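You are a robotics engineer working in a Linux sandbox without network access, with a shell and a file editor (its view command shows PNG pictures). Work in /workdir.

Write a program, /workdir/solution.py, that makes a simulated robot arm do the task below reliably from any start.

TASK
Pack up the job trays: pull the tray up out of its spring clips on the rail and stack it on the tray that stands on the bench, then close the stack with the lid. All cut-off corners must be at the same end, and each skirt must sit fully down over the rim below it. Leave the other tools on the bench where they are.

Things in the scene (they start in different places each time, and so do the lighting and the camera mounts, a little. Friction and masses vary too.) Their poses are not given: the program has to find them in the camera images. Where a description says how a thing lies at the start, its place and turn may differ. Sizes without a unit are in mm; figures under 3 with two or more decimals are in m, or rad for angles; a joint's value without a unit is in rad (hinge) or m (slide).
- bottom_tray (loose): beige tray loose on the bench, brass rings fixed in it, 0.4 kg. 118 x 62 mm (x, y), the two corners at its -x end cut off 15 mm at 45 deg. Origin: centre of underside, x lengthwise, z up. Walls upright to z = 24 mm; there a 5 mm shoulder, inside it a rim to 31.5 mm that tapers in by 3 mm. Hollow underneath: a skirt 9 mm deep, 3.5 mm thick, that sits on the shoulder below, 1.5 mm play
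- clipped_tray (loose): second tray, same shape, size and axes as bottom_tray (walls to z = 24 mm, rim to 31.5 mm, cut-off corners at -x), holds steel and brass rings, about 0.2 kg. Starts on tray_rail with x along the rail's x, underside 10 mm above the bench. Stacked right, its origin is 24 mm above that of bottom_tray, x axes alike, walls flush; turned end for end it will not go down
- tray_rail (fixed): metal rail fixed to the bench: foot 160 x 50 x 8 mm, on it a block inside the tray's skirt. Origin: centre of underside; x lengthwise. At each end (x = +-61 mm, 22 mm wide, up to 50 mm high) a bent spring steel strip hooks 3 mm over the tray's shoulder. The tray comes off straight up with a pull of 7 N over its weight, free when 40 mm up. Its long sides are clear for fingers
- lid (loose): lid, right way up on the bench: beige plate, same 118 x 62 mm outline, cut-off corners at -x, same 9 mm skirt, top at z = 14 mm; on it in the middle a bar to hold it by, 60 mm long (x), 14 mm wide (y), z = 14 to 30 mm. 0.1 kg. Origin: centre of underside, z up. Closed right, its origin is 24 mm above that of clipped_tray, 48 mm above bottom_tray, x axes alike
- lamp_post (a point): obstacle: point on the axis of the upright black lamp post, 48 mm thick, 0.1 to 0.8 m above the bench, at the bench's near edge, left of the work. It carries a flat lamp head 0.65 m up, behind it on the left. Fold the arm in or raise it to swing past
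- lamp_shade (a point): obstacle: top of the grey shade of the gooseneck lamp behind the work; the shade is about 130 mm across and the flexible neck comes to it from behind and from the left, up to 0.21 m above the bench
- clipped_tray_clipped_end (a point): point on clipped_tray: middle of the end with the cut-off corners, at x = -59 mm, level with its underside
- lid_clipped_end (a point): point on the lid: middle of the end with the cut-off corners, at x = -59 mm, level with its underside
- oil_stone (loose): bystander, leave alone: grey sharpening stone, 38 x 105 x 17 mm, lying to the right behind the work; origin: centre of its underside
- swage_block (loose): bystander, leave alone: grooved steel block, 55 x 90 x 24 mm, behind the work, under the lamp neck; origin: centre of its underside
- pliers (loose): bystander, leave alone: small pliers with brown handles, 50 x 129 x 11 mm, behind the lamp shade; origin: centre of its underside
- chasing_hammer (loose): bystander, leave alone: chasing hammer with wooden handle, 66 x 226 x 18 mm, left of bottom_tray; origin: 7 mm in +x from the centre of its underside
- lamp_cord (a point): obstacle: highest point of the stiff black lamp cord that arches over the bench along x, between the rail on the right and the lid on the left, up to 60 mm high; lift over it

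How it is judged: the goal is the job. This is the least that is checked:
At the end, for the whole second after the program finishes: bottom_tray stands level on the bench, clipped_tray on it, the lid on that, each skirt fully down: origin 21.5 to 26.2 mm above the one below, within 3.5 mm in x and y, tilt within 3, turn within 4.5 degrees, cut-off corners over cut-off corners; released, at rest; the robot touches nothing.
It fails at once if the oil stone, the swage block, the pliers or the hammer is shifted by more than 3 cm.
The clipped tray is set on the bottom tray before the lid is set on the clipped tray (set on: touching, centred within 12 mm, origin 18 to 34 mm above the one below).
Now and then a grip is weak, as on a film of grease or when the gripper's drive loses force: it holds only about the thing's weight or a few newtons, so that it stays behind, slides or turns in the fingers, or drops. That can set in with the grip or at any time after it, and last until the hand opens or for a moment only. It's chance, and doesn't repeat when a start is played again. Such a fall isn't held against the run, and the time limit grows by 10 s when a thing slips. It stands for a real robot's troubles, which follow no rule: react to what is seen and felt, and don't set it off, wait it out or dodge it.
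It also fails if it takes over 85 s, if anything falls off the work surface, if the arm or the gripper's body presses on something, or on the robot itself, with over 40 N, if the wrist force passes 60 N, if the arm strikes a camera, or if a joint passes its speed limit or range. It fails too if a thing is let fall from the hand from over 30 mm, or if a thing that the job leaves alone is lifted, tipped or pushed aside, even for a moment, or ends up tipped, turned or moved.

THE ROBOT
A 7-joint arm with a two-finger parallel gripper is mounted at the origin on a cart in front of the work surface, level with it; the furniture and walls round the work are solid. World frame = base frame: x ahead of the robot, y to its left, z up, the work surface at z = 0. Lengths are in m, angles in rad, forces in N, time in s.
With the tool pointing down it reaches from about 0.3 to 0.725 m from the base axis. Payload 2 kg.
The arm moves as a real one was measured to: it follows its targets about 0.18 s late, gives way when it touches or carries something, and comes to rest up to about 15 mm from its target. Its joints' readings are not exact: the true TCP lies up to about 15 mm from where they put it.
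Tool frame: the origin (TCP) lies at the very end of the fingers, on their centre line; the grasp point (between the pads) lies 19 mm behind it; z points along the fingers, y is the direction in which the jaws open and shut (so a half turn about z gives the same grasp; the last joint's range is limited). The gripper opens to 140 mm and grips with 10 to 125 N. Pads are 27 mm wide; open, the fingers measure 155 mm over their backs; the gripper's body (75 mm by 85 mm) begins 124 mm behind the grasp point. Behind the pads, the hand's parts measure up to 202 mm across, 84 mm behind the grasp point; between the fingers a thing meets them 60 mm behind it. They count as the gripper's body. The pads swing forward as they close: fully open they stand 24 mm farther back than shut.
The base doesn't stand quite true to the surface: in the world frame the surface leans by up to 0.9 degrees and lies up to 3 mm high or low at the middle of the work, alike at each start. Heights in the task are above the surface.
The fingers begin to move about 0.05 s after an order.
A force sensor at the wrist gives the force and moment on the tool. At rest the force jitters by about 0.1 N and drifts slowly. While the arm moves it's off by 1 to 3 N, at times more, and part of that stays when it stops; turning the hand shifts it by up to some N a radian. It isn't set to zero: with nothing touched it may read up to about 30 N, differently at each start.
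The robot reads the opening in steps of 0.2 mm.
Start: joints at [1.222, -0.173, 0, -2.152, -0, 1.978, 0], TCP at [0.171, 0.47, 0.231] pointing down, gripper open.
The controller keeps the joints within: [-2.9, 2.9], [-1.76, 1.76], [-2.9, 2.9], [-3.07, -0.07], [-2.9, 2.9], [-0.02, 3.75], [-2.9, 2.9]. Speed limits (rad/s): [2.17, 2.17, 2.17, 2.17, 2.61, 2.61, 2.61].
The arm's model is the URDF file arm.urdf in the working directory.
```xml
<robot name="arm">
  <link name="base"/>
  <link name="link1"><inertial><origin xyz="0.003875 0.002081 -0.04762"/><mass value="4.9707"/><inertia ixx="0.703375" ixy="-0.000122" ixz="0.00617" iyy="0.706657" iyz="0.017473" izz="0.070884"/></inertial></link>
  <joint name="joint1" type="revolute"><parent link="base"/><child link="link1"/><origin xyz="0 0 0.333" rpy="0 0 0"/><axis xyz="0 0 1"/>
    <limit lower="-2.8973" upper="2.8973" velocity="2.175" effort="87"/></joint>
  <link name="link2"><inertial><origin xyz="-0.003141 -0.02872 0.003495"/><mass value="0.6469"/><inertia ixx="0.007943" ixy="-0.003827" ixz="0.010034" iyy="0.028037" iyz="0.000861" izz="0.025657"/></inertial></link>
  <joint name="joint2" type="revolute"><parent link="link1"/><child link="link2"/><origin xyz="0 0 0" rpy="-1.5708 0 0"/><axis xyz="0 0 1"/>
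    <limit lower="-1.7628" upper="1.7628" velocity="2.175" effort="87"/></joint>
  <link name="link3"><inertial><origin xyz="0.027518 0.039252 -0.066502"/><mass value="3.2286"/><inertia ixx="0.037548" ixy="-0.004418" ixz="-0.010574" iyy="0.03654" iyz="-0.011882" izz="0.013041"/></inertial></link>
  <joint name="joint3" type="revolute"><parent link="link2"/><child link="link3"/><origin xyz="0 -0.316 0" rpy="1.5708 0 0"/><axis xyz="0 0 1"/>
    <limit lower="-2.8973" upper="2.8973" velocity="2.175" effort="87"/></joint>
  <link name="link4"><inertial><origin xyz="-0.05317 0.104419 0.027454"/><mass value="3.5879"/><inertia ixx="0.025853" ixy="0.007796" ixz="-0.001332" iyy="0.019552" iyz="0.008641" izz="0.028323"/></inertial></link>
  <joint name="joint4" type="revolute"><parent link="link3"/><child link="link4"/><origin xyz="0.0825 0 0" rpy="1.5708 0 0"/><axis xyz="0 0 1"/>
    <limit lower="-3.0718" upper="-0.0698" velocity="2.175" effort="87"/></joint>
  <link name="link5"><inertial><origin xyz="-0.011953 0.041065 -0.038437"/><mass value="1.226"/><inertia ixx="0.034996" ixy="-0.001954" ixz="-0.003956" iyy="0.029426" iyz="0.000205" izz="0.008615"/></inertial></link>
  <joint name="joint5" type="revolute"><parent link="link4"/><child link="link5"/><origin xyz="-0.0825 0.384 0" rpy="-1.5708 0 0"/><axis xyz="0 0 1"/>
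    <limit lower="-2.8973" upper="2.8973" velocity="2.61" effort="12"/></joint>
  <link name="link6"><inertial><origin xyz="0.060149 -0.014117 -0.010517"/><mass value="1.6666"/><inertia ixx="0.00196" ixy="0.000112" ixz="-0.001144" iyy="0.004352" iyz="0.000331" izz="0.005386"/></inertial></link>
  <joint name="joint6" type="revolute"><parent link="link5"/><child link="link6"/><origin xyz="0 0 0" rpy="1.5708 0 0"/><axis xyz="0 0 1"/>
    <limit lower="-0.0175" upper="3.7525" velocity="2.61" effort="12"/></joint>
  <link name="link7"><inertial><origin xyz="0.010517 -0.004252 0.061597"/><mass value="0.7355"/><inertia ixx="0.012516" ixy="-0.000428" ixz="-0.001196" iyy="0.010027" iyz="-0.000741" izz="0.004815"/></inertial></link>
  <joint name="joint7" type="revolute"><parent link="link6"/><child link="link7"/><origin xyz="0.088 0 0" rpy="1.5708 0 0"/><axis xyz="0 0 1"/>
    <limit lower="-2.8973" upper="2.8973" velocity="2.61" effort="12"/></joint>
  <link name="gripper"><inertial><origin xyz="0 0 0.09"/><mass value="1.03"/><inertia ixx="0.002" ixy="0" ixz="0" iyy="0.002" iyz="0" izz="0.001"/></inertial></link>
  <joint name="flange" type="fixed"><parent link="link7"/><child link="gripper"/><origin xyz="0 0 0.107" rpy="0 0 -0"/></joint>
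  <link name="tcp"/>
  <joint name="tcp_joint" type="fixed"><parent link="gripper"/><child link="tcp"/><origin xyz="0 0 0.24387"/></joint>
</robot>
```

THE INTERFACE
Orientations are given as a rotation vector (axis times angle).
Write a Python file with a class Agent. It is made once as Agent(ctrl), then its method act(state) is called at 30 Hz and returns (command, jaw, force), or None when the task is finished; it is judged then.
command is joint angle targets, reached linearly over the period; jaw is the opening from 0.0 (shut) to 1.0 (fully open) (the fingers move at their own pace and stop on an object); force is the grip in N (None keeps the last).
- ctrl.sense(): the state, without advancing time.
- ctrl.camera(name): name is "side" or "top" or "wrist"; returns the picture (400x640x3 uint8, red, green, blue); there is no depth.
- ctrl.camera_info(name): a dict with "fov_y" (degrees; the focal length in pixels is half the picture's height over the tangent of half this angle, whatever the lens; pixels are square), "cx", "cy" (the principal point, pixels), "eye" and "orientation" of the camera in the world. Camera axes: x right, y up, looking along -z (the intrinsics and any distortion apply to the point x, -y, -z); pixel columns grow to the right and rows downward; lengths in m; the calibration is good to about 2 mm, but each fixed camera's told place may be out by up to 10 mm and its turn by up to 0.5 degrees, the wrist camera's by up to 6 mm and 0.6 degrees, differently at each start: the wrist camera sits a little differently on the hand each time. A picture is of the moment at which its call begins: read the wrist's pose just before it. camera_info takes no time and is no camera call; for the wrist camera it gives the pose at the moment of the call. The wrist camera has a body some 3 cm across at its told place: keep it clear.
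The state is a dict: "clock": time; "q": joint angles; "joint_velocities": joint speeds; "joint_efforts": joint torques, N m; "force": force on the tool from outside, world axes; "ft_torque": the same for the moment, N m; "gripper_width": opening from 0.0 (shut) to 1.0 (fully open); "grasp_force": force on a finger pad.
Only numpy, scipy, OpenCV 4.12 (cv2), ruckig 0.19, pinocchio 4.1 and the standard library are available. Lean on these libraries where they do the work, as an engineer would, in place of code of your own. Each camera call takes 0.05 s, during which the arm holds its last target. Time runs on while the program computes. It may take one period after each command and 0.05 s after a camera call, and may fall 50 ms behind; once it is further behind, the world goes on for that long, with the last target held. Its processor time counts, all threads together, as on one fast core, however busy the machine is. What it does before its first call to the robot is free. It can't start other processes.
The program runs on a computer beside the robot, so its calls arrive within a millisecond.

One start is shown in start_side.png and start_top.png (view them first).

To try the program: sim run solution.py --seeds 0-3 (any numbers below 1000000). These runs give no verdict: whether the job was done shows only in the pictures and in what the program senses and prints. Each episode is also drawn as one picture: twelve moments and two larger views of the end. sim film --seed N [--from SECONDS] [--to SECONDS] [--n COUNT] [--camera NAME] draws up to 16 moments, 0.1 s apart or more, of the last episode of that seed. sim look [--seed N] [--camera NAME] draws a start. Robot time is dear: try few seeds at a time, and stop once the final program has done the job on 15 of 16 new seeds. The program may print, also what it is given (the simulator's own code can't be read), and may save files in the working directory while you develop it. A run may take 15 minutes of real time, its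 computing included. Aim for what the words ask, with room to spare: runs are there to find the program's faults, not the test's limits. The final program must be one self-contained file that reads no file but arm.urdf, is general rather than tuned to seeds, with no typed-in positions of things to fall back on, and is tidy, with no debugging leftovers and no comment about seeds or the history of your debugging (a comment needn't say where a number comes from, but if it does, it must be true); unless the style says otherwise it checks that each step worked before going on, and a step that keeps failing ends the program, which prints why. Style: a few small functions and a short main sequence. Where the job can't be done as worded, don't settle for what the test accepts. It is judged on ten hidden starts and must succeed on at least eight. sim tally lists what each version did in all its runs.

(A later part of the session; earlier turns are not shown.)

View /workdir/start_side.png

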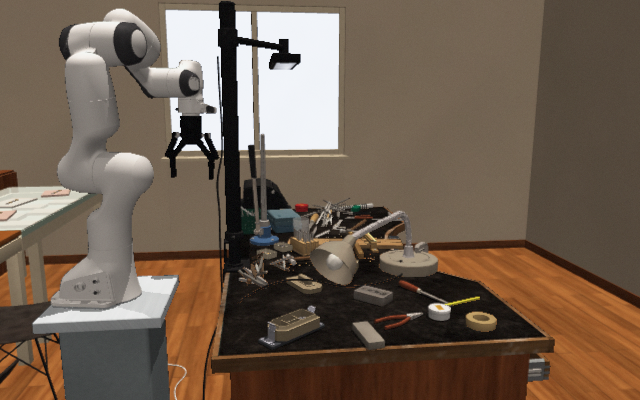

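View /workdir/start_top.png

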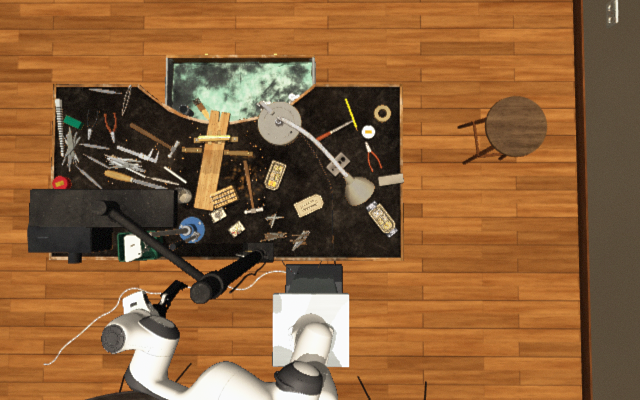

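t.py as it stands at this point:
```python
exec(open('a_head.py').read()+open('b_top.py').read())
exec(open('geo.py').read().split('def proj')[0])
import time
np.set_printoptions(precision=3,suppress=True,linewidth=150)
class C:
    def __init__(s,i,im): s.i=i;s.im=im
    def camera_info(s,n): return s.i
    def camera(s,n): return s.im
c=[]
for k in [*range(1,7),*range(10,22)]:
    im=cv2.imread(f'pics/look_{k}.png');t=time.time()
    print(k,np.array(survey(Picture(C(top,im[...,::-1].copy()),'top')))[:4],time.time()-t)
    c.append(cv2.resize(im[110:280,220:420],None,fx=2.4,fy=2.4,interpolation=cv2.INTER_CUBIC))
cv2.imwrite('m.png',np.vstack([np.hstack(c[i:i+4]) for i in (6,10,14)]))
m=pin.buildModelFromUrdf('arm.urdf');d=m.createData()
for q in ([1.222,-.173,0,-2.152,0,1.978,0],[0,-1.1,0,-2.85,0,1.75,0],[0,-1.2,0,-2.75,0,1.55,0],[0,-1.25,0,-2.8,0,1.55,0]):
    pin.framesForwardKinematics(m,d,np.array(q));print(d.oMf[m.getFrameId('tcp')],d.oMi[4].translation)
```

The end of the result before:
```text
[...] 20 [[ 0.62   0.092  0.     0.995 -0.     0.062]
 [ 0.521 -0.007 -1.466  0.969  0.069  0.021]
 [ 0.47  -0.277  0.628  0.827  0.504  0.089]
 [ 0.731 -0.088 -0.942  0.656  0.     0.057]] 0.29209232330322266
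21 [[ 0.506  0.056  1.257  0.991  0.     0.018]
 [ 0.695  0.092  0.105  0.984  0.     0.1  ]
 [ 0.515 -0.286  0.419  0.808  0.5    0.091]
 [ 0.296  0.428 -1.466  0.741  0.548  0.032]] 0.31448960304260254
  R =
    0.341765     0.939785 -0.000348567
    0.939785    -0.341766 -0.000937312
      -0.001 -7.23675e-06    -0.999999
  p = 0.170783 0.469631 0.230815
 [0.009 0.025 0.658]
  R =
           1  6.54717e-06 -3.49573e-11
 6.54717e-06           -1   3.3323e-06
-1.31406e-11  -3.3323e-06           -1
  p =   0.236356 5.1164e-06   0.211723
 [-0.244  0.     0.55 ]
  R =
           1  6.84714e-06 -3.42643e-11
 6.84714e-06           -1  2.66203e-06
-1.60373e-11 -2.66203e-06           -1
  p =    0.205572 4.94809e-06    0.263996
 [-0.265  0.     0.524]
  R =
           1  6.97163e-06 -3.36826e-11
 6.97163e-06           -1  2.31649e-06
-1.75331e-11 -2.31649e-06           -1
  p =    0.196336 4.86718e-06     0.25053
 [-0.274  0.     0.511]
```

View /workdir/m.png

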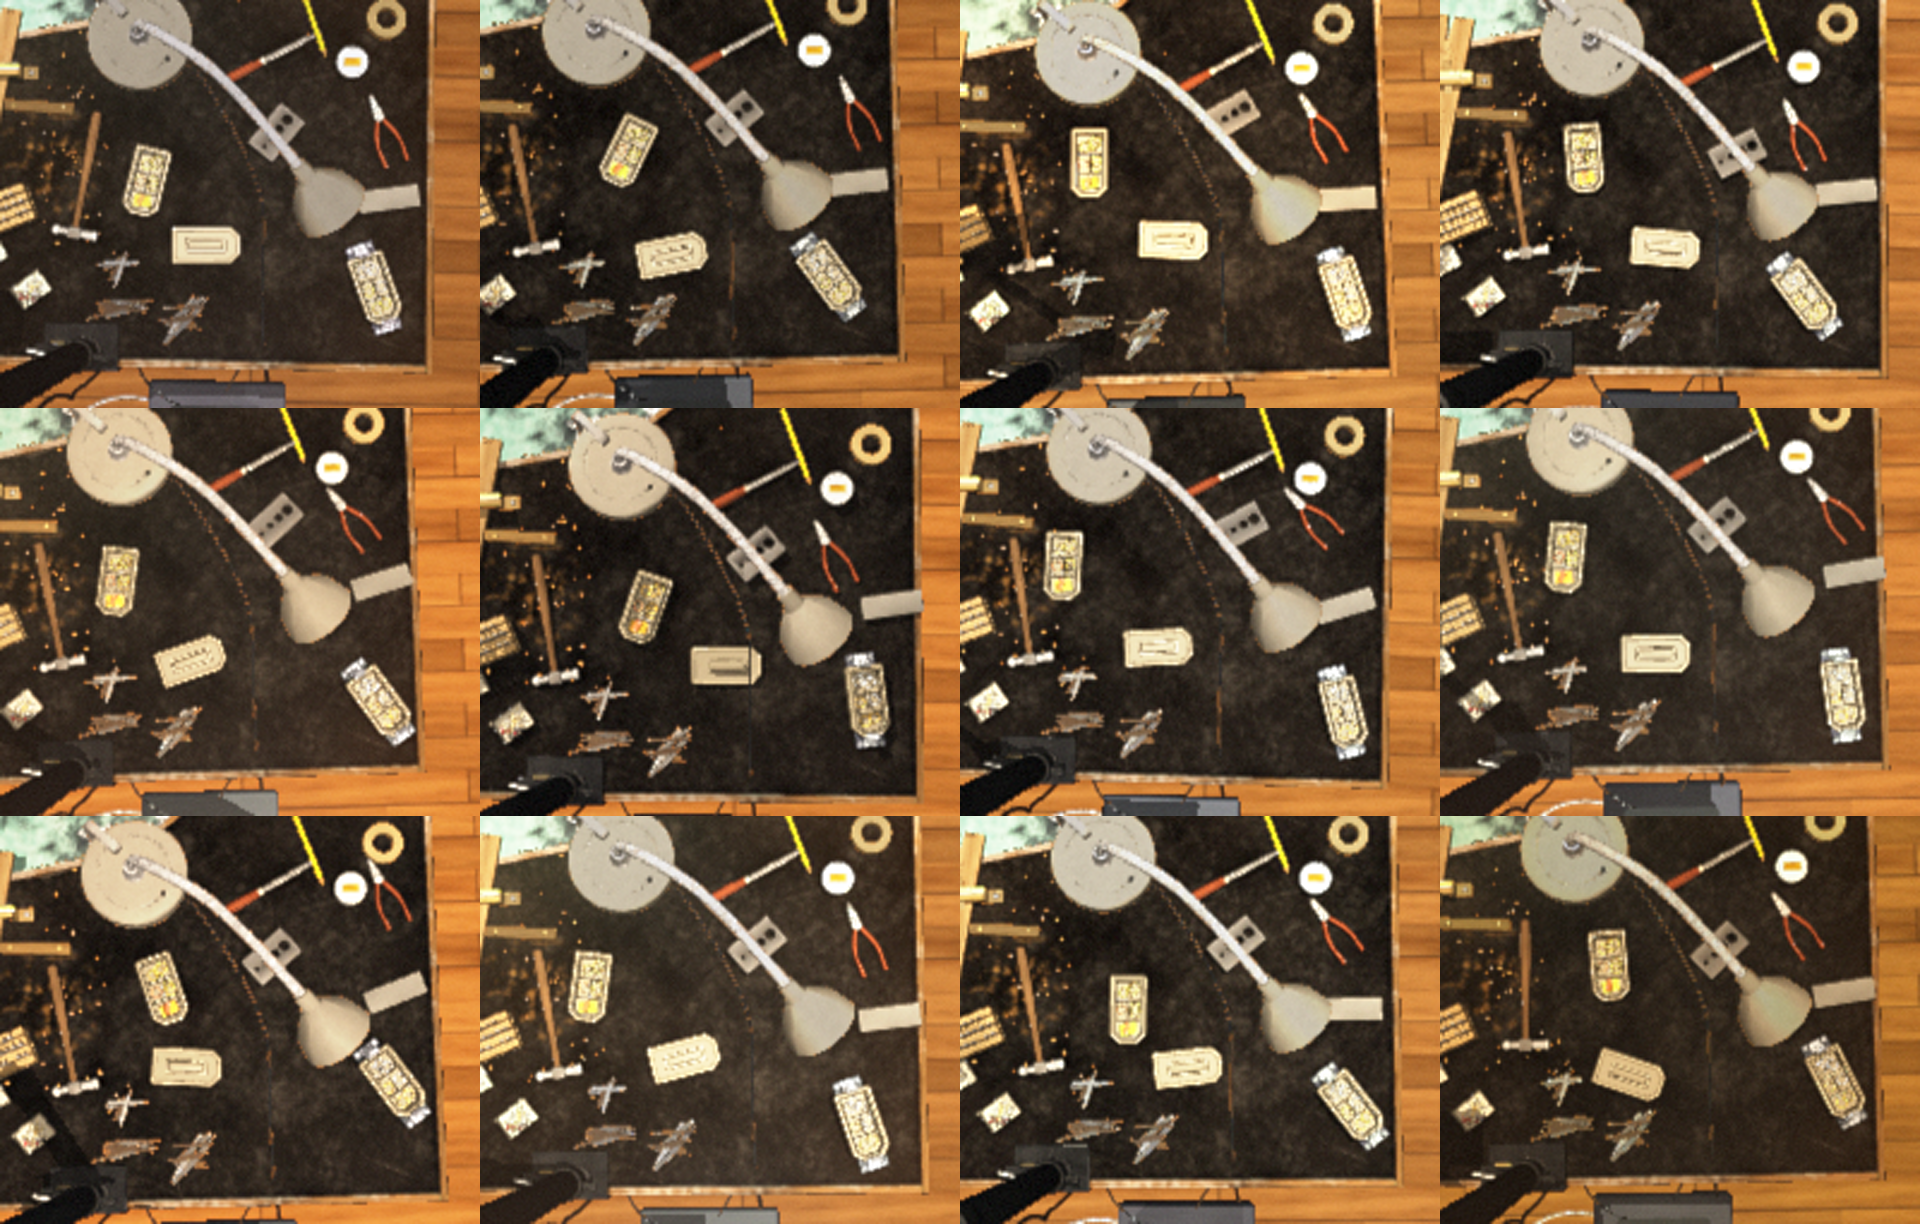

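```bash
cd /workdir; cat > b_top.py <<'E'


class Failure(Exception):
    """A step that could not be made to work."""


def box_kernel(length, width, yaw):
    """Mask of a turned rectangle on the survey grid."""
    x, y = np.mgrid[-32:33, -32:33] * CELL
    along, across = x * np.cos(yaw) + y * np.sin(yaw), y * np.cos(yaw) - x * np.sin(yaw)
    return np.float32((abs(along) < length / 2) & (abs(across) < width / 2))


def survey(picture):
    """Rough (x, y, yaw up to a half turn) of bottom tray, clipped tray and lid, from above."""
    x, y = np.mgrid[0.2:0.9:CELL, -0.55:0.55:CELL]
    pixels = picture.project(np.dstack([x, y, np.full_like(x, 0.025)]))
    plan = np.float32(cv2.remap(picture.rgb, np.float32(pixels), None, cv2.INTER_LINEAR)[..., 1])
    free = (np.hypot(x, y) > 0.3) & (np.hypot(x, y) < 0.78)
    bright = np.float32(np.clip(plan / np.percentile(plan[free], 30) - 1.4, 0, 1))
    shade = np.log(plan + 5)
    texture = abs(shade - cv2.medianBlur(shade, 5))
    yaws = np.radians(np.arange(-90, 90, 6))

    def mean(image, outer, inner=(0, 0)):
        kernels = [box_kernel(*outer, a) - box_kernel(*inner, a) for a in yaws]
        return np.array([cv2.filter2D(image, -1, k / k.sum()) for k in kernels])

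    def take(score):
        k, i, j = np.unravel_index((score * free).argmax(), score.shape)
        print(round(float(score[k,i,j]),2),end=' ')
        free[np.hypot(x - x[i, j], y - y[i, j]) < 0.06] = False
        return x[i, j], y[i, j], yaws[k]

    # All three are bright boxes on a dark bench; the rail is longer, and only the lid is plain.
    filled = mean(bright, (0.114, 0.058))
    busy = np.minimum(mean(texture, (0.105, 0.05), (0.075, 0.028)) / 0.08, 1)
    loose = filled - mean(bright, (0.142, 0.086), (0.126, 0.070))
    ends = mean(bright, (0.156, 0.04), (0.130, 0.04))
    clipped = take(loose + 0.5 * ends + 0.5 * busy - 0.75)
    bottom = take(loose - 0.3 * (1 - busy))
    lid = take(loose - 0.2 * busy)
    return bottom, clipped, lid
E
sed -i 's/^JAW_SPAN.*/&\nCELL = 3 * MM/' a_head.py
cat > c_arm.py <<'E'


class Arm:
    def __init__(self, ctrl):
        self.model = pin.buildModelFromUrdf("arm.urdf")
        self.data = self.model.createData()
        self.tcp_id = self.model.getFrameId("tcp")
        self.state = ctrl.sense()
        self.goal = self.state["q"].copy()
        self.trim = np.zeros(7)
        self.jaw, self.grip = 0.1 / JAW_SPAN, 40.0

    def hand(self, q=None):
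        pin.framesForwardKinematics(self.model, self.data, self.state["q"] if q is None else q)
        return self.data.oMf[self.tcp_id] * pin.SE3(DOWN, np.zeros(3))

    def solve(self, target, q):
        q = q.copy()
        for _ in range(30):
            now = self.hand(q)
            error = np.r_[target.translation - now.translation, pin.log3(target.rotation @ now.rotation.T)]
            if abs(error).max() < 1e-5:
                break
            jac = pin.computeFrameJacobian(self.model, self.data, q, self.tcp_id, pin.LOCAL_WORLD_ALIGNED)
            q[1:] += np.clip(np.linalg.solve(jac[:, 1:], error), -0.3, 0.3)
        return q

    def command(self):
        return self.goal + self.trim, self.jaw, self.grip

    def wait(self, seconds):
        for _ in range(round(seconds / DT)):
            yield self.command()

    def ease(self, seconds):
        t = np.linspace(0, 1, int(seconds / DT) + 2)[1:]
        return t ** 3 * (10 - 15 * t + 6 * t * t)

    def move_joints(self, q):
        start = self.goal.copy()
        for s in self.ease(0.3 + abs(q - start).max() * 1.1):
            self.goal = start + s * (q - start)
            yield self.command()

    def move(self, target, speed=0.25):
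        start = self.hand(self.goal)
        shift, turn = target.translation - start.translation, pin.log3(target.rotation @ start.rotation.T)
        for s in self.ease(0.4 + max(np.linalg.norm(shift) / speed, np.linalg.norm(turn))):
            self.goal = self.solve(pin.SE3(pin.exp3(s * turn) @ start.rotation, start.translation + s * shift), self.goal)
            yield self.command()

    def settle(self):
        yield from self.wait(.5)
        for _ in range(30):
            self.trim += 0.08 * (self.goal - self.state["q"])
            yield self.command()
        yield from self.wait(.2)
E
cat > d_probe.py <<'E'
import pickle
class Agent:
    def __init__(s,c):
        s.c=c;s.arm=Arm(c);s.g=s.run();s.log=[];s.pics=[]
        s.id='%d'%(c.camera_info('top')['cx']*1000)
    def snap(s,tag):
        s.pics.append((tag,s.c.sense(),s.c.camera_info('wrist'),s.c.camera('wrist')))
    def run(s):
        a=s.arm
        b,c,l=survey(Picture(s.c,'top'));print(b,c,l); s.parts=(b,c,l)
        f=np.array([a.goal[0],-1.15,0,-2.72,0,1.57,0]);yield from a.move_joints(f)
        f[0]=0;yield from a.move_joints(f)
        yield from a.move_joints(a.solve(pose([.45,-.03,.25]),a.goal))
        l=(l[0],l[1],l[2]%np.pi)
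        for n,p,zs in (('b',b,(.15,.06)),('l',l,(.12,.05)),('c',c,(.24,.12,.06))):
            if n=='c': yield from a.move(pose([l[0],l[1],.24],l[2]))
            for z in zs:
                yield from a.move(pose([p[0],p[1],z],p[2]));yield from a.settle();s.snap(n)
        yield from a.move(pose([p[0],p[1],.035],p[2]));yield from a.settle();s.snap(n)
        yield from a.move(pose([p[0],p[1],.07],p[2]))
        a.jaw=0;yield from a.wait(1.5);s.snap(n)
    def act(s,st):
        s.arm.state=st
        r=next(s.g,None)
        s.log.append((st,s.arm.goal.copy(),s.arm.trim.copy()))
        if r is None: pickle.dump((s.log,s.pics,s.parts),open(f'probe_{s.id}.pk','wb'));print(s.id)
        return r
E
sed -i 's/\[:4\],time/.ravel(),time/' t.py; python3 t.py | head -18
cat a_head.py b_top.py c_arm.py d_probe.py > p1.py; sim run p1.py --seeds 11
```

```text
0.95 0.97 0.93 1 [ 0.671  0.104 -0.419  0.413 -0.226  0.524  0.521  0.017  1.361] 0.6295959949493408
0.92 0.98 0.94 2 [ 0.713  0.149  0.314  0.452 -0.298  0.209  0.518  0.023  1.466] 0.5759906768798828
0.99 0.99 0.93 3 [ 0.68   0.086 -0.105  0.467 -0.232  0.209  0.551  0.032 -1.361] 0.5810472965240479
0.9 0.94 0.92 4 [ 0.623  0.074  0.209  0.428 -0.316  0.209  0.512  0.017 -1.257] 0.5634064674377441
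0.98 0.95 0.94 5 [ 0.647  0.137 -0.314  0.494 -0.289  0.209  0.485  0.029 -1.571] 0.5911085605621338
0.99 0.97 0.94 6 [ 0.683  0.188 -0.209  0.476 -0.232  0.209  0.521 -0.001 -1.466] 0.5850775241851807
1.01 0.99 0.91 10 [ 0.641  0.131 -0.209  0.458 -0.259  0.314  0.53   0.029 -1.571] 0.5907540321350098
0.99 0.97 0.91 11 [ 0.692  0.128 -0.419  0.476 -0.217  0.628  0.515  0.053 -1.361] 0.6169934272766113
0.99 0.98 0.93 12 [ 0.671  0.161  0.     0.449 -0.277  0.314  0.539  0.017 -1.571] 0.6245636940002441
0.99 0.98 0.94 13 [ 0.68   0.134  0.105  0.449 -0.241  0.628  0.527 -0.004  1.466] 0.58919358253479
0.97 0.93 0.94 14 [ 0.656  0.179 -0.105  0.449 -0.265  0.628  0.518  0.053 -1.257] 0.5587785243988037
0.99 0.98 0.86 15 [ 0.608  0.098 -0.314  0.452 -0.28   0.105  0.509 -0.04  -1.571] 0.5691184997558594
0.99 0.96 0.92 16 [ 0.68   0.203  0.     0.431 -0.274  0.209  0.542  0.041 -1.466] 0.5961577892303467
0.99 0.99 0.92 17 [ 0.695  0.167 -0.105  0.458 -0.307  0.105  0.53   0.011 -1.571] 0.5693552494049072
0.99 0.98 0.93 18 [ 0.653  0.104  0.314  0.494 -0.292  0.628  0.521  0.062 -1.571] 0.5638158321380615
1.01 0.98 0.95 19 [ 0.659  0.194 -0.105  0.425 -0.271  0.314  0.536  0.032 -1.361] 0.5755815505981445
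0.99 0.95 0.92 20 [ 0.62   0.095  0.     0.458 -0.286  0.628  0.521 -0.007 -1.466] 0.64982008934021
0.99 0.98 0.95 21 [ 0.695  0.092  0.105  0.497 -0.295  0.419  0.506  0.056  1.257] 0.5845792293548584
seed 11: ran (32.45 s, 0.52 s of it while the program computed)
  peaks (forces smoothed over 0.04 s; joint_speed as a share of its limit): {'wrist_N': 1.93, 'joint_speed': 0.65}
  printed:
    1.0 0.99 0.86 (np.float64(0.605), np.float64(0.08899999999999997), np.float64(-0.3141592653589793)) (np.float64(0.455), np.float64(-0.28900000000000003), np.float64(0.10471975511965978)) (np.float64(0.509), np.float64(-0.052000000000000046), np.float64(-1.5707963267948966))
    316451
seed 11 drawn, picture: /workdir/pics/film_2_11.png
1 run
```

```bash
cd /workdir; cat > v.py <<'E'
exec(open('a_head.py').read()+open('c_arm.py').read())
import pickle
np.set_printoptions(precision=1,suppress=True,linewidth=170)
log,pics,parts=pickle.load(open('probe_316451.pk','rb'))
c=[p[3][...,::-1] for p in pics]
cv2.imwrite('m.png',np.vstack([np.hstack(c[i:i+3]) for i in (0,3,6)]))
class C:
    def sense(s): return log[0][0]
a=Arm(C())
for st,g,t in log[150:560:4]:
    print('%.2f'%st['clock'],a.hand(g).translation*1e3,(a.hand(st['q']).translation-a.hand(g).translation)*1e3,(st['q']-g)*1e3,t*1e3,st['force'])
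for p in pics:
    i=p[2];T=a.hand(p[1]['q']).inverse()*pin.SE3(pin.exp3(i['orientation']),i['eye']);print(T.translation*1e3,np.degrees(pin.rpy.matrixToRpy(T.rotation)),p[1]['gripper_width'])
E
python3 v.py
```

View /workdir/m.png

```text
5.57 [553.   49.1 183.5] [-57.2 -40.7  35. ] [   3.7 -220.6  -70.2 -164.4   -5.4  -39.6 -177. ] [0. 0. 0. 0. 0. 0. 0.] [-6.2  4.4 -2.8]
5.70 [578.1  68.4 167.3] [-54.4 -37.2  31.4] [   3.7 -211.3  -60.4 -178.9    8.8  -17.  -170.9] [0. 0. 0. 0. 0. 0. 0.] [-6.8  3.4 -3.5]
5.83 [595.4  81.6 156.2] [-44.8 -26.8  22.5] [   3.7 -170.7  -45.3 -162.7   22.9    3.3 -141.9] [0. 0. 0. 0. 0. 0. 0.] [-5.6  4.4 -3.8]
5.97 [603.6  87.9 150.9] [-31.2 -13.3  10.9] [   3.7 -110.8  -28.2 -119.8   30.2   14.3  -98.7] [0. 0. 0. 0. 0. 0. 0.] [-5.5  5.4 -4.1]
6.10 [605.  89. 150.] [-17.9  -3.2   1. ] [  3.7 -53.6 -14.3 -70.1  25.8  16.2 -56.3] [0. 0. 0. 0. 0. 0. 0.] [-5.9  5.1 -3.5]
6.23 [605.  89. 150.] [-9.6  0.7 -3.1] [  3.7 -23.7  -8.9 -40.5  21.7  16.2 -34.6] [0. 0. 0. 0. 0. 0. 0.] [-5.3  5.  -3.8]
6.37 [605.  89. 150.] [-6.   1.3 -2.2] [  3.7 -17.3  -8.7 -30.3  20.9  16.2 -28. ] [0. 0. 0. 0. 0. 0. 0.] [-5.9  4.9 -3.3]
6.50 [605.  89. 150.] [-4.3  1.5 -0.7] [  3.7 -17.3  -8.7 -26.8  20.9  16.2 -25.9] [0. 0. 0. 0. 0. 0. 0.] [-6.3  5.  -3.2]
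6.63 [605.  89. 150.] [-3.9  1.5 -0.3] [  3.7 -17.3  -8.7 -26.   20.9  16.2 -25.2] [-0.3  1.4  0.7  2.1 -1.7 -1.3  2. ] [-6.   5.2 -3.1]
6.77 [605.  89. 150.] [-3.9  1.4 -0.2] [  3.7 -17.3  -8.7 -25.9  20.3  16.2 -24.2] [-1.5  6.9  3.5 10.4 -8.3 -6.5  9.9] [-6.3  5.1 -3.3]
6.90 [605.  89. 150.] [-3.2  0.6  0.3] [  3.7 -17.2  -8.3 -24.7  16.   16.2 -19.4] [ -2.6  12.4   6.2  18.5 -14.  -11.7  16.8] [-6.   4.9 -3.2]
7.03 [605.  89. 150.] [-1.9  0.3  0.9] [  3.7 -15.3  -6.7 -20.9  10.4  15.2 -12.8] [ -3.8  17.6   8.6  25.7 -18.  -16.7  21.7] [-6.2  5.4 -3.1]
7.17 [605.  89. 150.] [-1.1  0.4  0.9] [  3.7 -11.3  -4.9 -14.9   5.7  11.5  -6.6] [ -5.   21.8  10.3  31.2 -20.3 -20.9  24.5] [-6.3  5.2 -3.1]
7.30 [605.  89. 150.] [-0.5  0.5  0.5] [ 3.7 -6.5 -3.7 -8.8  2.4  7.4 -2.3] [ -6.2  24.4  11.7  34.7 -21.5 -23.8  25.7] [-6.3  5.  -3.1]
7.43 [605.  89. 150.] [ 0.   0.4 -0. ] [ 3.7 -2.2 -3.1 -3.6  0.6  4.   0.2] [ -7.3  25.6  12.7  36.5 -21.8 -25.4  25.9] [-6.2  4.9 -3.1]
7.57 [605.  89. 150.] [ 0.4  0.4 -0.3] [ 3.7  0.7 -3.   0.  -0.2  1.5  1.3] [ -8.5  25.7  13.7  36.8 -21.9 -26.2  25.6] [-6.1  4.9 -3.1]
7.70 [605.  89. 150.] [ 0.5  0.4 -0.3] [ 3.7  2.  -2.9  2.1 -0.5 -0.   1.6] [ -8.8  25.6  13.9  36.8 -21.8 -26.3  25.5] [-6.   4.8 -3.1]
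7.83 [605.   89.  149.9] [ 0.6  0.4 -0.1] [ 3.7  2.2 -2.9  2.9 -0.5 -1.   1.7] [ -8.8  25.6  13.9  36.8 -21.8 -26.3  25.5] [-5.9  4.8 -3.1]
8.02 [605.   89.  143.5] [0.6 0.4 6.4] [  3.7  -4.2  -2.8  11.5   1.  -15.9   0.7] [ -8.8  25.6  13.9  36.8 -21.8 -26.3  25.5] [-6.1  4.8 -3.1]
8.15 [605.   89.  122.8] [ 0.2  0.3 25.7] [  3.7 -24.3  -2.4  36.1   5.6 -62.7  -2.3] [ -8.8  25.6  13.9  36.8 -21.8 -26.3  25.5] [-5.5  4.9 -2.6]
8.28 [605.   89.   94.1] [-0.3  0.1 45.7] [   3.7  -44.8   -1.6   64.3   11.1 -119.1   -5.9] [ -8.8  25.6  13.9  36.8 -21.8 -26.3  25.5] [-5.7  4.  -1.3]
8.42 [605.   89.   70.4] [ 2.6  0.4 48. ] [   3.7  -44.1   -0.9   73.4   12.9 -129.8   -7.4] [ -8.8  25.6  13.9  36.8 -21.8 -26.3  25.5] [-6.1  4.7 -2. ]
8.55 [605.   89.   60.5] [ 3.6  0.9 27.8] [  3.7 -14.4  -0.6  62.3   7.8 -94.   -4.6] [ -8.8  25.6  13.9  36.8 -21.8 -26.3  25.5] [-5.6  4.4 -3.7]
8.68 [605.  89.  60.] [3.2 1.5 4.5] [  3.7  21.9  -0.5  52.    1.2 -53.5  -0.6] [ -8.8  25.6  13.9  36.8 -21.8 -26.3  25.5] [-5.7  5.2 -4.7]
8.82 [605.  89.  60.] [ 3.5  1.9 -3.9] [  3.7  36.6  -0.5  50.8  -0.8 -39.3   0.7] [ -8.8  25.6  13.9  36.8 -21.8 -26.3  25.5] [-5.8  5.  -4.1]
8.95 [605.  89.  60.] [ 4.3  2.1 -3.5] [  3.7  36.2  -0.5  50.8  -0.8 -37.4   0.8] [ -8.8  25.6  13.9  36.8 -21.8 -26.3  25.5] [-6.   4.8 -2.9]
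9.08 [605.  89.  60.] [ 4.5  2.1 -3.4] [  3.7  36.2  -0.5  50.8  -0.8 -36.7   0.8] [ -8.8  25.6  13.9  36.8 -21.8 -26.3  25.5] [-6.   4.7 -3.1]
9.22 [605.  89.  60.] [ 4.6  2.1 -3.4] [  3.7  36.2  -0.5  50.8  -0.8 -36.6   0.8] [ -9.7  16.9  14.1  24.6 -21.6 -17.5  25.3] [-6.   4.7 -3.1]
9.35 [605.  89.  60.] [ 5.4  2.3 -3.1] [  3.7  36.   -0.5  50.8  -0.8 -34.3   0.8] [-10.9   5.3  14.2   8.4 -21.4  -6.1  25. ] [-5.9  5.  -3.2]
9.48 [605.  89.  60.] [ 6.9  2.5 -2.1] [  3.7  33.7  -0.5  49.   -0.8 -29.3   0.8] [-12.1  -5.8  14.4  -7.7 -21.1   3.9  24.8] [-6.   5.1 -3.3]
9.62 [605.  89.  60.] [ 6.5  2.3 -1.1] [  3.4  26.8  -0.5  40.   -0.8 -21.6   0.8] [-13.2 -15.4  14.6 -21.7 -20.8  11.8  24.5] [-6.   5.  -3.1]
9.75 [605.  89.  60.] [ 4.7  1.7 -0.3] [  2.6  17.3  -0.5  26.6  -0.8 -13.8   0.8] [-14.1 -22.1  14.7 -31.9 -20.6  17.2  24.3] [-6.2  5.6 -2.9]
9.88 [605.  89.  60.] [2.4 0.8 0.1] [ 1.7  8.3 -0.5 13.4 -0.8 -7.3  0.8] [-14.8 -25.8  14.9 -37.7 -20.3  20.2  24. ] [-6.6  5.  -2.8]
10.02 [605.  89.  60.] [0.5 0.1 0.3] [ 1.   1.5 -0.5  3.3 -0.8 -2.5  0.8] [-15.2 -27.   15.1 -39.9 -20.1  21.6  23.7] [-6.4  5.  -2.9]
10.15 [605.  89.  60.] [-0.7 -0.3  0.3] [ 0.5 -2.5 -0.5 -2.9 -0.8  0.5  0.8] [-15.4 -26.8  15.2 -39.8 -19.9  21.8  23.5] [-6.1  5.3 -2.8]
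10.28 [605.  89.  60.] [-1.2 -0.5  0.2] [ 0.4 -4.1 -0.5 -5.6 -0.8  2.   0.8] [-15.4 -26.8  15.2 -39.8 -19.9  21.8  23.5] [-5.9  5.  -2.6]
10.47 [604.9  88.9  60. ] [-1.3 -0.4  0. ] [ 0.3 -4.  -0.4 -6.1 -1.   2.7  2.5] [-15.4 -26.8  15.2 -39.8 -19.9  21.8  23.5] [-5.8  5.2 -2.9]
10.60 [604.1  87.7  60.5] [-0.5  0.7 -0.5] [ 0.3 -0.6  1.6 -2.7 -2.4  2.5 20.5] [-15.4 -26.8  15.2 -39.8 -19.9  21.8  23.5] [-5.7  5.2 -2.9]
10.73 [602.   84.6  61.9] [ 1.4  3.8 -1.8] [ 0.2  7.8  6.8  6.  -6.5  1.7 70.1] [-15.4 -26.8  15.2 -39.8 -19.9  21.8  23.5] [-5.6  5.  -3.1]
10.87 [598.1  78.8  64.3] [ 4.2  8.5 -3.7] [ -0.4  20.5  16.4  18.9 -15.3   0.4 150.2] [-15.4 -26.8  15.2 -39.8 -19.9  21.8  23.5] [-5.9  5.2 -3.2]
11.00 [592.3  70.4  67.9] [ 7.4 14.1 -5.9] [ -4.   35.1  30.4  33.5 -24.8  -0.8 228.9] [-15.4 -26.8  15.2 -39.8 -19.9  21.8  23.5] [-5.7  5.7 -3.3]
11.13 [584.9  59.4  72.6] [11.1 17.9 -8. ] [ -7.8  49.3  42.8  47.4 -35.9  -1.5 302.6] [-15.4 -26.8  15.2 -39.8 -19.9  21.8  23.5] [-5.9  5.3 -3.7]
11.27 [576.   46.3  78.2] [14.6 19.2 -9.8] [-10.2  61.1  51.1  58.4 -47.2  -1.2 366.8] [-15.4 -26.8  15.2 -39.8 -19.9  21.8  23.5] [-5.1  4.4 -3.5]
11.40 [566.1  31.8  84.3] [ 17.5  19.  -11.2] [-11.9  69.3  57.1  65.  -57.5   0.7 417.2] [-15.4 -26.8  15.2 -39.8 -19.9  21.8  23.5] [-6.4  4.2 -3.7]
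11.53 [555.7  16.6  90.8] [ 19.4  18.  -11.9] [-13.1  73.3  61.2  66.5 -64.6   4.5 449.5] [-15.4 -26.8  15.2 -39.8 -19.9  21.8  23.5] [-5.9  4.  -4.1]
11.67 [545.4   1.5  97.3] [ 20.2  17.2 -12.2] [-13.8  72.9  62.9  62.9 -63.5   9.9 461.3] [-15.4 -26.8  15.2 -39.8 -19.9  21.8  23.5] [-5.6  3.3 -3.7]
11.80 [535.7 -12.8 103.3] [ 20.   15.5 -11.9] [-14.4  68.5  62.2  55.2 -59.1  16.4 455.3] [-15.4 -26.8  15.2 -39.8 -19.9  21.8  23.5] [-4.7  2.9 -2.9]
11.93 [527.1 -25.4 108.7] [ 18.9  12.8 -11.1] [-14.8  60.8  59.1  44.5 -54.7  23.3 423.1] [-15.4 -26.8  15.2 -39.8 -19.9  21.8  23.5] [-5.4  3.2 -3.4]
12.07 [520.1 -35.7 113.1] [ 17.    9.4 -10. ] [-14.9  50.6  53.7  32.  -51.   29.6 368.2] [-15.4 -26.8  15.2 -39.8 -19.9  21.8  23.5] [-4.9  3.  -3.1]
12.20 [514.8 -43.5 116.4] [13.9  5.4 -8.6] [-14.9  38.9  46.6  19.7 -48.5  31.8 304.8] [-15.4 -26.8  15.2 -39.8 -19.9  21.8  23.5] [-4.4  2.5 -3.2]
12.33 [511.3 -48.6 118.5] [10.1  1.4 -7. ] [-14.9  26.6  38.7   8.6 -47.   30.9 236.7] [-15.4 -26.8  15.2 -39.8 -19.9  21.8  23.5] [-4.2  2.1 -3.1]
12.47 [509.6 -51.2 119.7] [ 6.5 -2.1 -5.3] [-14.9  15.   31.1  -1.1 -46.1  29.3 170.7] [-15.4 -26.8  15.2 -39.8 -19.9  21.8  23.5] [-4.   2.6 -3.3]
12.60 [509. -52. 120.] [ 3.7 -4.8 -4. ] [-14.9   5.8  25.   -8.7 -45.8  27.9 116. ] [-15.4 -26.8  15.2 -39.8 -19.9  21.8  23.5] [-3.8  2.2 -2.9]
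12.73 [509. -52. 120.] [ 2.  -6.1 -3.5] [-14.9   0.6  22.  -13.4 -45.8  27.5  83.2] [-15.4 -26.8  15.2 -39.8 -19.9  21.8  23.5] [-3.7  2.4 -3.4]
12.87 [509. -52. 120.] [ 1.4 -6.2 -3.6] [-14.9  -0.7  21.7 -15.1 -45.8  27.5  71. ] [-15.4 -26.8  15.2 -39.8 -19.9  21.8  23.5] [-3.6  2.8 -3.2]
13.00 [509. -52. 120.] [ 1.1 -6.2 -3.8] [-14.9  -0.7  21.7 -15.5 -45.8  27.5  66.8] [-15.4 -26.8  15.2 -39.8 -19.9  21.8  23.5] [-3.7  2.9 -3.4]
13.13 [509. -52. 120.] [ 1.1 -6.2 -3.8] [-14.9  -0.7  21.7 -15.6 -45.8  27.5  65.4] [-15.4 -26.8  15.2 -39.8 -19.9  21.8  23.5] [-3.7  3.1 -3.4]
13.27 [509. -52. 120.] [ 1.1 -6.2 -3.8] [-14.9  -0.7  21.7 -15.6 -45.8  27.5  64.9] [-11.8 -26.6  10.  -36.1  -8.9  15.2   7.9] [-3.7  3.  -3.4]
13.40 [509. -52. 120.] [ 0.7 -5.4 -3.8] [-14.9  -0.9  21.2 -15.6 -40.9  26.3  57.7] [ -7.  -26.3   3.1 -31.1   5.1   6.5 -11.7] [-3.5  3.1 -3.6]
13.53 [509. -52. 120.] [-0.5 -4.2 -3.6] [-14.9  -2.3  18.5 -15.6 -28.9  21.8  41.1] [ -2.3 -25.8  -3.1 -26.1  15.9  -1.1 -27. ] [-3.7  2.7 -3.1]
13.67 [509. -52. 120.] [-1.9 -3.4 -2.9] [-14.9  -4.7  14.8 -15.6 -16.9  16.4  23.5] [  2.5 -24.6  -8.3 -21.1  22.6  -7.  -36.6] [-3.7  2.3 -3.4]
13.80 [509. -52. 120.] [-2.8 -2.8 -2. ] [-14.5  -7.3  11.7 -15.6  -8.2  12.    9.6] [  7.2 -22.6 -12.4 -16.1  26.2 -11.3 -41.2] [-3.8  2.6 -3.4]
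13.93 [509. -52. 120.] [-3.4 -1.9 -1.4] [-11.7  -9.1   8.3 -15.6  -2.8   9.1   1.2] [ 11.4 -19.9 -15.5 -11.1  27.7 -14.5 -42.4] [-3.8  2.7 -3.4]
14.07 [509. -52. 120.] [-3.6 -0.7 -1.2] [ -7.5  -9.7   5.2 -15.6  -0.2   7.8  -2.4] [ 14.3 -16.8 -17.5  -6.1  28.  -17.1 -42. ] [-3.7  2.5 -3.1]
14.20 [509. -52. 120.] [-3.6  0.3 -1.2] [ -3.7  -9.7   2.8 -15.6   0.7   7.4  -3.1] [ 15.6 -14.5 -18.4  -2.3  27.9 -18.9 -41.3] [-3.5  2.5 -3.1]
14.33 [509. -52. 120.] [-3.5  0.8 -1. ] [ -1.1  -9.7   1.2 -15.1   0.9   6.8  -3.1] [ 15.6 -14.5 -18.4  -2.3  27.9 -18.9 -41.3] [-3.6  2.6 -3.2]
14.52 [509.  -52.  118.4] [-3.3  0.9  0.9] [ -0.1 -12.1   0.3 -12.4   0.6   1.9  -2.8] [ 15.6 -14.5 -18.4  -2.3  27.9 -18.9 -41.3] [-3.7  2.5 -3.2]
14.65 [509.  -52.  105.3] [-3.3  0.8 14. ] [ -0.  -31.9   0.3   1.3  -1.9 -31.5  -0.9] [ 15.6 -14.5 -18.4  -2.3  27.9 -18.9 -41.3] [-3.6  2.6 -3. ]
14.78 [509.  -52.   81.9] [-3.6  1.  36.5] [  0.  -68.8   0.3  22.4  -6.2 -91.1   2.5] [ 15.6 -14.5 -18.4  -2.3  27.9 -18.9 -41.3] [-3.5  2.7 -2.2]
14.92 [509.  -52.   60.1] [-4.   1.3 47.9] [   0.   -90.7   -0.2   30.7   -8.3 -124.7    4.3] [ 15.6 -14.5 -18.4  -2.3  27.9 -18.9 -41.3] [-3.2  2.7 -1.5]
15.05 [509.  -52.   50.5] [-4.   1.3 35.5] [  0.  -71.   -0.6  19.4  -6.1 -96.8   2.9] [ 15.6 -14.5 -18.4  -2.3  27.9 -18.9 -41.3] [-3.7  2.5 -2.9]
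15.18 [509. -52.  50.] [-4.9  0.8 14.6] [  0.  -30.8  -0.6   8.9  -2.9 -52.8   0.5] [ 15.6 -14.5 -18.4  -2.3  27.9 -18.9 -41.3] [-3.8  2.5 -4.6]
15.32 [509. -52.  50.] [-4.9  0.3  4.9] [  0.   -9.3  -0.6   7.8  -2.  -34.4  -0.2] [ 15.6 -14.5 -18.4  -2.3  27.9 -18.9 -41.3] [-3.3  2.4 -4. ]
15.45 [509. -52.  50.] [-4.4  0.2  4.2] [  0.   -7.5  -0.7   7.8  -1.8 -31.5  -0.3] [ 15.6 -14.5 -18.4  -2.3  27.9 -18.9 -41.3] [-3.7  2.4 -3.4]
15.58 [509. -52.  50.] [-4.2  0.1  4.3] [  0.   -7.5  -0.8   7.8  -1.7 -30.8  -0.3] [ 15.6 -14.5 -18.4  -2.3  27.9 -18.9 -41.3] [-3.7  2.7 -3.3]
15.72 [509. -52.  50.] [-4.1  0.1  4.3] [  0.   -7.5  -0.8   7.8  -1.6 -30.6  -0.4] [ 15.6 -12.7 -18.3  -4.2  28.3 -11.6 -41.2] [-3.6  2.6 -3.1]
15.85 [509. -52.  50.] [-3.3  0.   4.5] [  0.   -7.5  -0.8   7.8  -1.5 -28.4  -0.4] [ 15.6 -10.3 -18.   -6.7  28.8  -2.1 -41.1] [-3.8  2.4 -3. ]
15.98 [509. -52.  50.] [-1.6 -0.1  4.9] [  0.   -7.5  -0.8   7.8  -1.1 -23.5  -0.4] [ 15.6  -7.9 -17.7  -9.2  29.2   6.  -41. ] [-3.6  2.8 -3.2]
16.12 [509. -52.  50.] [-0.1 -0.2  5.2] [  0.   -7.5  -0.8   7.3  -0.8 -18.4  -0.4] [ 15.6  -5.5 -17.5 -11.6  29.5  12.5 -40.9] [-3.5  2.6 -3.4]
16.25 [509. -52.  50.] [ 0.4 -0.2  4.6] [  0.   -7.5  -0.8   4.8  -0.5 -12.8  -0.4] [ 15.5  -3.1 -17.2 -13.5  29.7  17.3 -40.8] [-3.4  2.5 -3.4]
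16.38 [509. -52.  50.] [ 0.  -0.2  3.5] [ 0.1 -7.3 -0.8  1.1 -0.4 -7.6 -0.3] [ 15.5  -0.7 -17.  -14.3  29.8  20.3 -40.7] [-3.4  2.6 -3.3]
16.52 [509. -52.  50.] [-0.4 -0.1  2.2] [ 0.3 -6.1 -0.8 -1.4 -0.3 -3.5 -0.4] [ 15.5   1.4 -16.7 -14.1  29.9  21.9 -40.6] [-3.7  2.4 -3.3]
16.65 [509. -52.  50.] [-0.5 -0.1  1.1] [ 0.4 -4.1 -0.8 -2.3 -0.2 -0.8 -0.3] [ 15.4   2.6 -16.5 -13.7  30.   22.4 -40.5] [-3.7  2.5 -3.4]
16.78 [509. -52.  50.] [-0.5 -0.1  0.3] [ 0.5 -2.3 -0.8 -2.4 -0.2  0.7 -0.4] [ 15.4   2.6 -16.5 -13.7  30.   22.4 -40.5] [-3.8  2.4 -3.4]
16.97 [509. -52.  51.] [-0.5 -0.1 -1.1] [ 0.5  0.5 -0.8 -3.   0.2  4.  -0.6] [ 15.4   2.6 -16.5 -13.7  30.   22.4 -40.5] [-3.7  2.6 -3.2]
17.10 [509. -52.  61.] [ -0.5  -0.1 -11. ] [ 0.5 19.6 -0.6 -9.   3.5 29.  -2.9] [ 15.4   2.6 -16.5 -13.7  30.   22.4 -40.5] [-3.8  2.6 -3.3]
17.23 [509.  -52.   84.7] [ -0.3  -0.1 -34.3] [  0.5  61.6  -0.4 -26.4  10.3  88.9  -7.8] [ 15.4   2.6 -16.5 -13.7  30.   22.4 -40.5] [-4.   2.4 -4.1]
17.37 [509.  -52.  119.9] [  1.2   0.4 -61.7] [  0.8 102.4  -0.9 -57.2  18.  165.  -13.4] [ 15.4   2.6 -16.5 -13.7  30.   22.4 -40.5] [-4.2  2.7 -5.1]
17.50 [509.  -52.  160.2] [  2.8   1.9 -77.4] [  1.2 113.5  -2.1 -86.   24.  205.5 -17.9] [ 15.4   2.6 -16.5 -13.7  30.   22.4 -40.5] [-3.5  2.2 -4.5]
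17.63 [509.  -52.  197.4] [  5.3   3.8 -75.2] [   1.9   91.3   -3.6 -102.6   27.5  203.6  -20.7] [ 15.4   2.6 -16.5 -13.7  30.   22.4 -40.5] [-3.   1.9 -3.8]
17.77 [509.  -52.  224.4] [  6.2   5.7 -58.3] [  2.7  52.5  -4.9 -99.9  29.  168.1 -22. ] [ 15.4   2.6 -16.5 -13.7  30.   22.4 -40.5] [-3.   1.9 -1.9]
17.90 [509.  -52.  237.6] [  5.4   6.9 -34.6] [  3.4  17.   -5.5 -77.   29.6 115.  -22.5] [ 15.4   2.6 -16.5 -13.7  30.   22.4 -40.5] [-4.   2.3 -0.5]
18.03 [509. -52. 240.] [  4.4   7.5 -14.3] [  3.7  -3.8  -5.6 -47.2  29.6  66.7 -22.6] [ 15.4   2.6 -16.5 -13.7  30.   22.4 -40.5] [-3.9  2.1 -1.8]
18.17 [508.8 -52.8 240. ] [ 4.4  8.3 -6.8] [  3.8  -7.6  -4.2 -31.4  29.9  45.9 -26. ] [ 15.4   2.6 -16.5 -13.7  30.   22.4 -40.5] [-3.6  2.2 -2.8]
18.30 [507.7 -57.5 240. ] [ 4.7 13.2 -6.7] [  3.8  -5.7   4.7 -28.7  31.5  42.5 -47.1] [ 15.4   2.6 -16.5 -13.7  30.   22.4 -40.5] [-3.7  2.3 -3.5]
18.43 [505.2 -68.5 240. ] [ 6.7 22.6 -6.9] [  3.8  -1.9  22.2 -25.   35.2  41.2 -95.7] [ 15.4   2.6 -16.5 -13.7  30.   22.4 -40.5] [-3.9  2.9 -3.6]
18.57 [501.2 -86.3 240. ] [ 9.8 33.2 -7. ] [   3.8    2.8   41.3  -20.7   41.4   40.3 -154.8] [ 15.4   2.6 -16.5 -13.7  30.   22.4 -40.5] [-4.1  3.1 -2.9]
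18.70 [ 495.7 -110.4  240. ] [13.4 43.6 -7.3] [   3.8    6.5   59.   -18.4   49.7   39.8 -208.4] [ 15.4   2.6 -16.5 -13.7  30.   22.4 -40.5] [-3.6  3.2 -3.3]
18.83 [ 489.1 -139.2  240. ] [16.8 52.4 -7.8] [   3.8    6.4   73.   -20.8   58.7   40.2 -252.8] [ 15.4   2.6 -16.5 -13.7  30.   22.4 -40.5] [-3.9  3.1 -2.3]
18.97 [ 482.  -170.5  240. ] [18.6 57.5 -8.7] [   3.8    0.8   81.2  -29.9   62.    41.3 -282.1] [ 15.4   2.6 -16.5 -13.7  30.   22.4 -40.5] [-5.   3.2 -2.8]
19.10 [ 474.9 -201.8  240. ] [17.8 58.6 -9.8] [   3.8  -11.1   82.5  -45.2   58.5   42.9 -292.3] [ 15.4   2.6 -16.5 -13.7  30.   22.4 -40.5] [-5.2  3.3 -3.6]
19.23 [ 468.3 -230.6  240. ] [15.7 56.4 -9.5] [   3.8  -27.8   77.   -61.5   51.7   45.  -283. ] [ 15.4   2.6 -16.5 -13.7  30.   22.4 -40.5] [-5.2  2.5 -3.1]
19.37 [ 462.8 -254.7  240. ] [13.3 51.1 -7.8] [   3.8  -44.3   65.4  -73.7   44.4   47.2 -256.2] [ 15.4   2.6 -16.5 -13.7  30.   22.4 -40.5] [-6.1  2.2 -3.3]
[-66.7  -3.2 223.1] [-11.7  -0.   90. ] 0.7143857142857143
[-66.7  -3.2 223.1] [-11.7  -0.   90. ] 0.7143857142857143
[-66.7  -3.2 223.1] [-11.7  -0.   90. ] 0.7143857142857143
[-66.7  -3.2 223.1] [-11.7  -0.   90. ] 0.7143857142857143
[-66.7  -3.2 223.1] [-11.7  -0.   90. ] 0.7143857142857143
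[-66.7  -3.2 223.1] [-11.7  -0.   90. ] 0.7143857142857143
[-66.7  -3.2 223.1] [-11.7  -0.   90. ] 0.7143857142857143
[-66.7  -3.2 223.1] [-11.7  -0.   90. ] 0.7143857142857143
[-66.7  -3.2 223.1] [-11.7  -0.   90. ] 0.0
```

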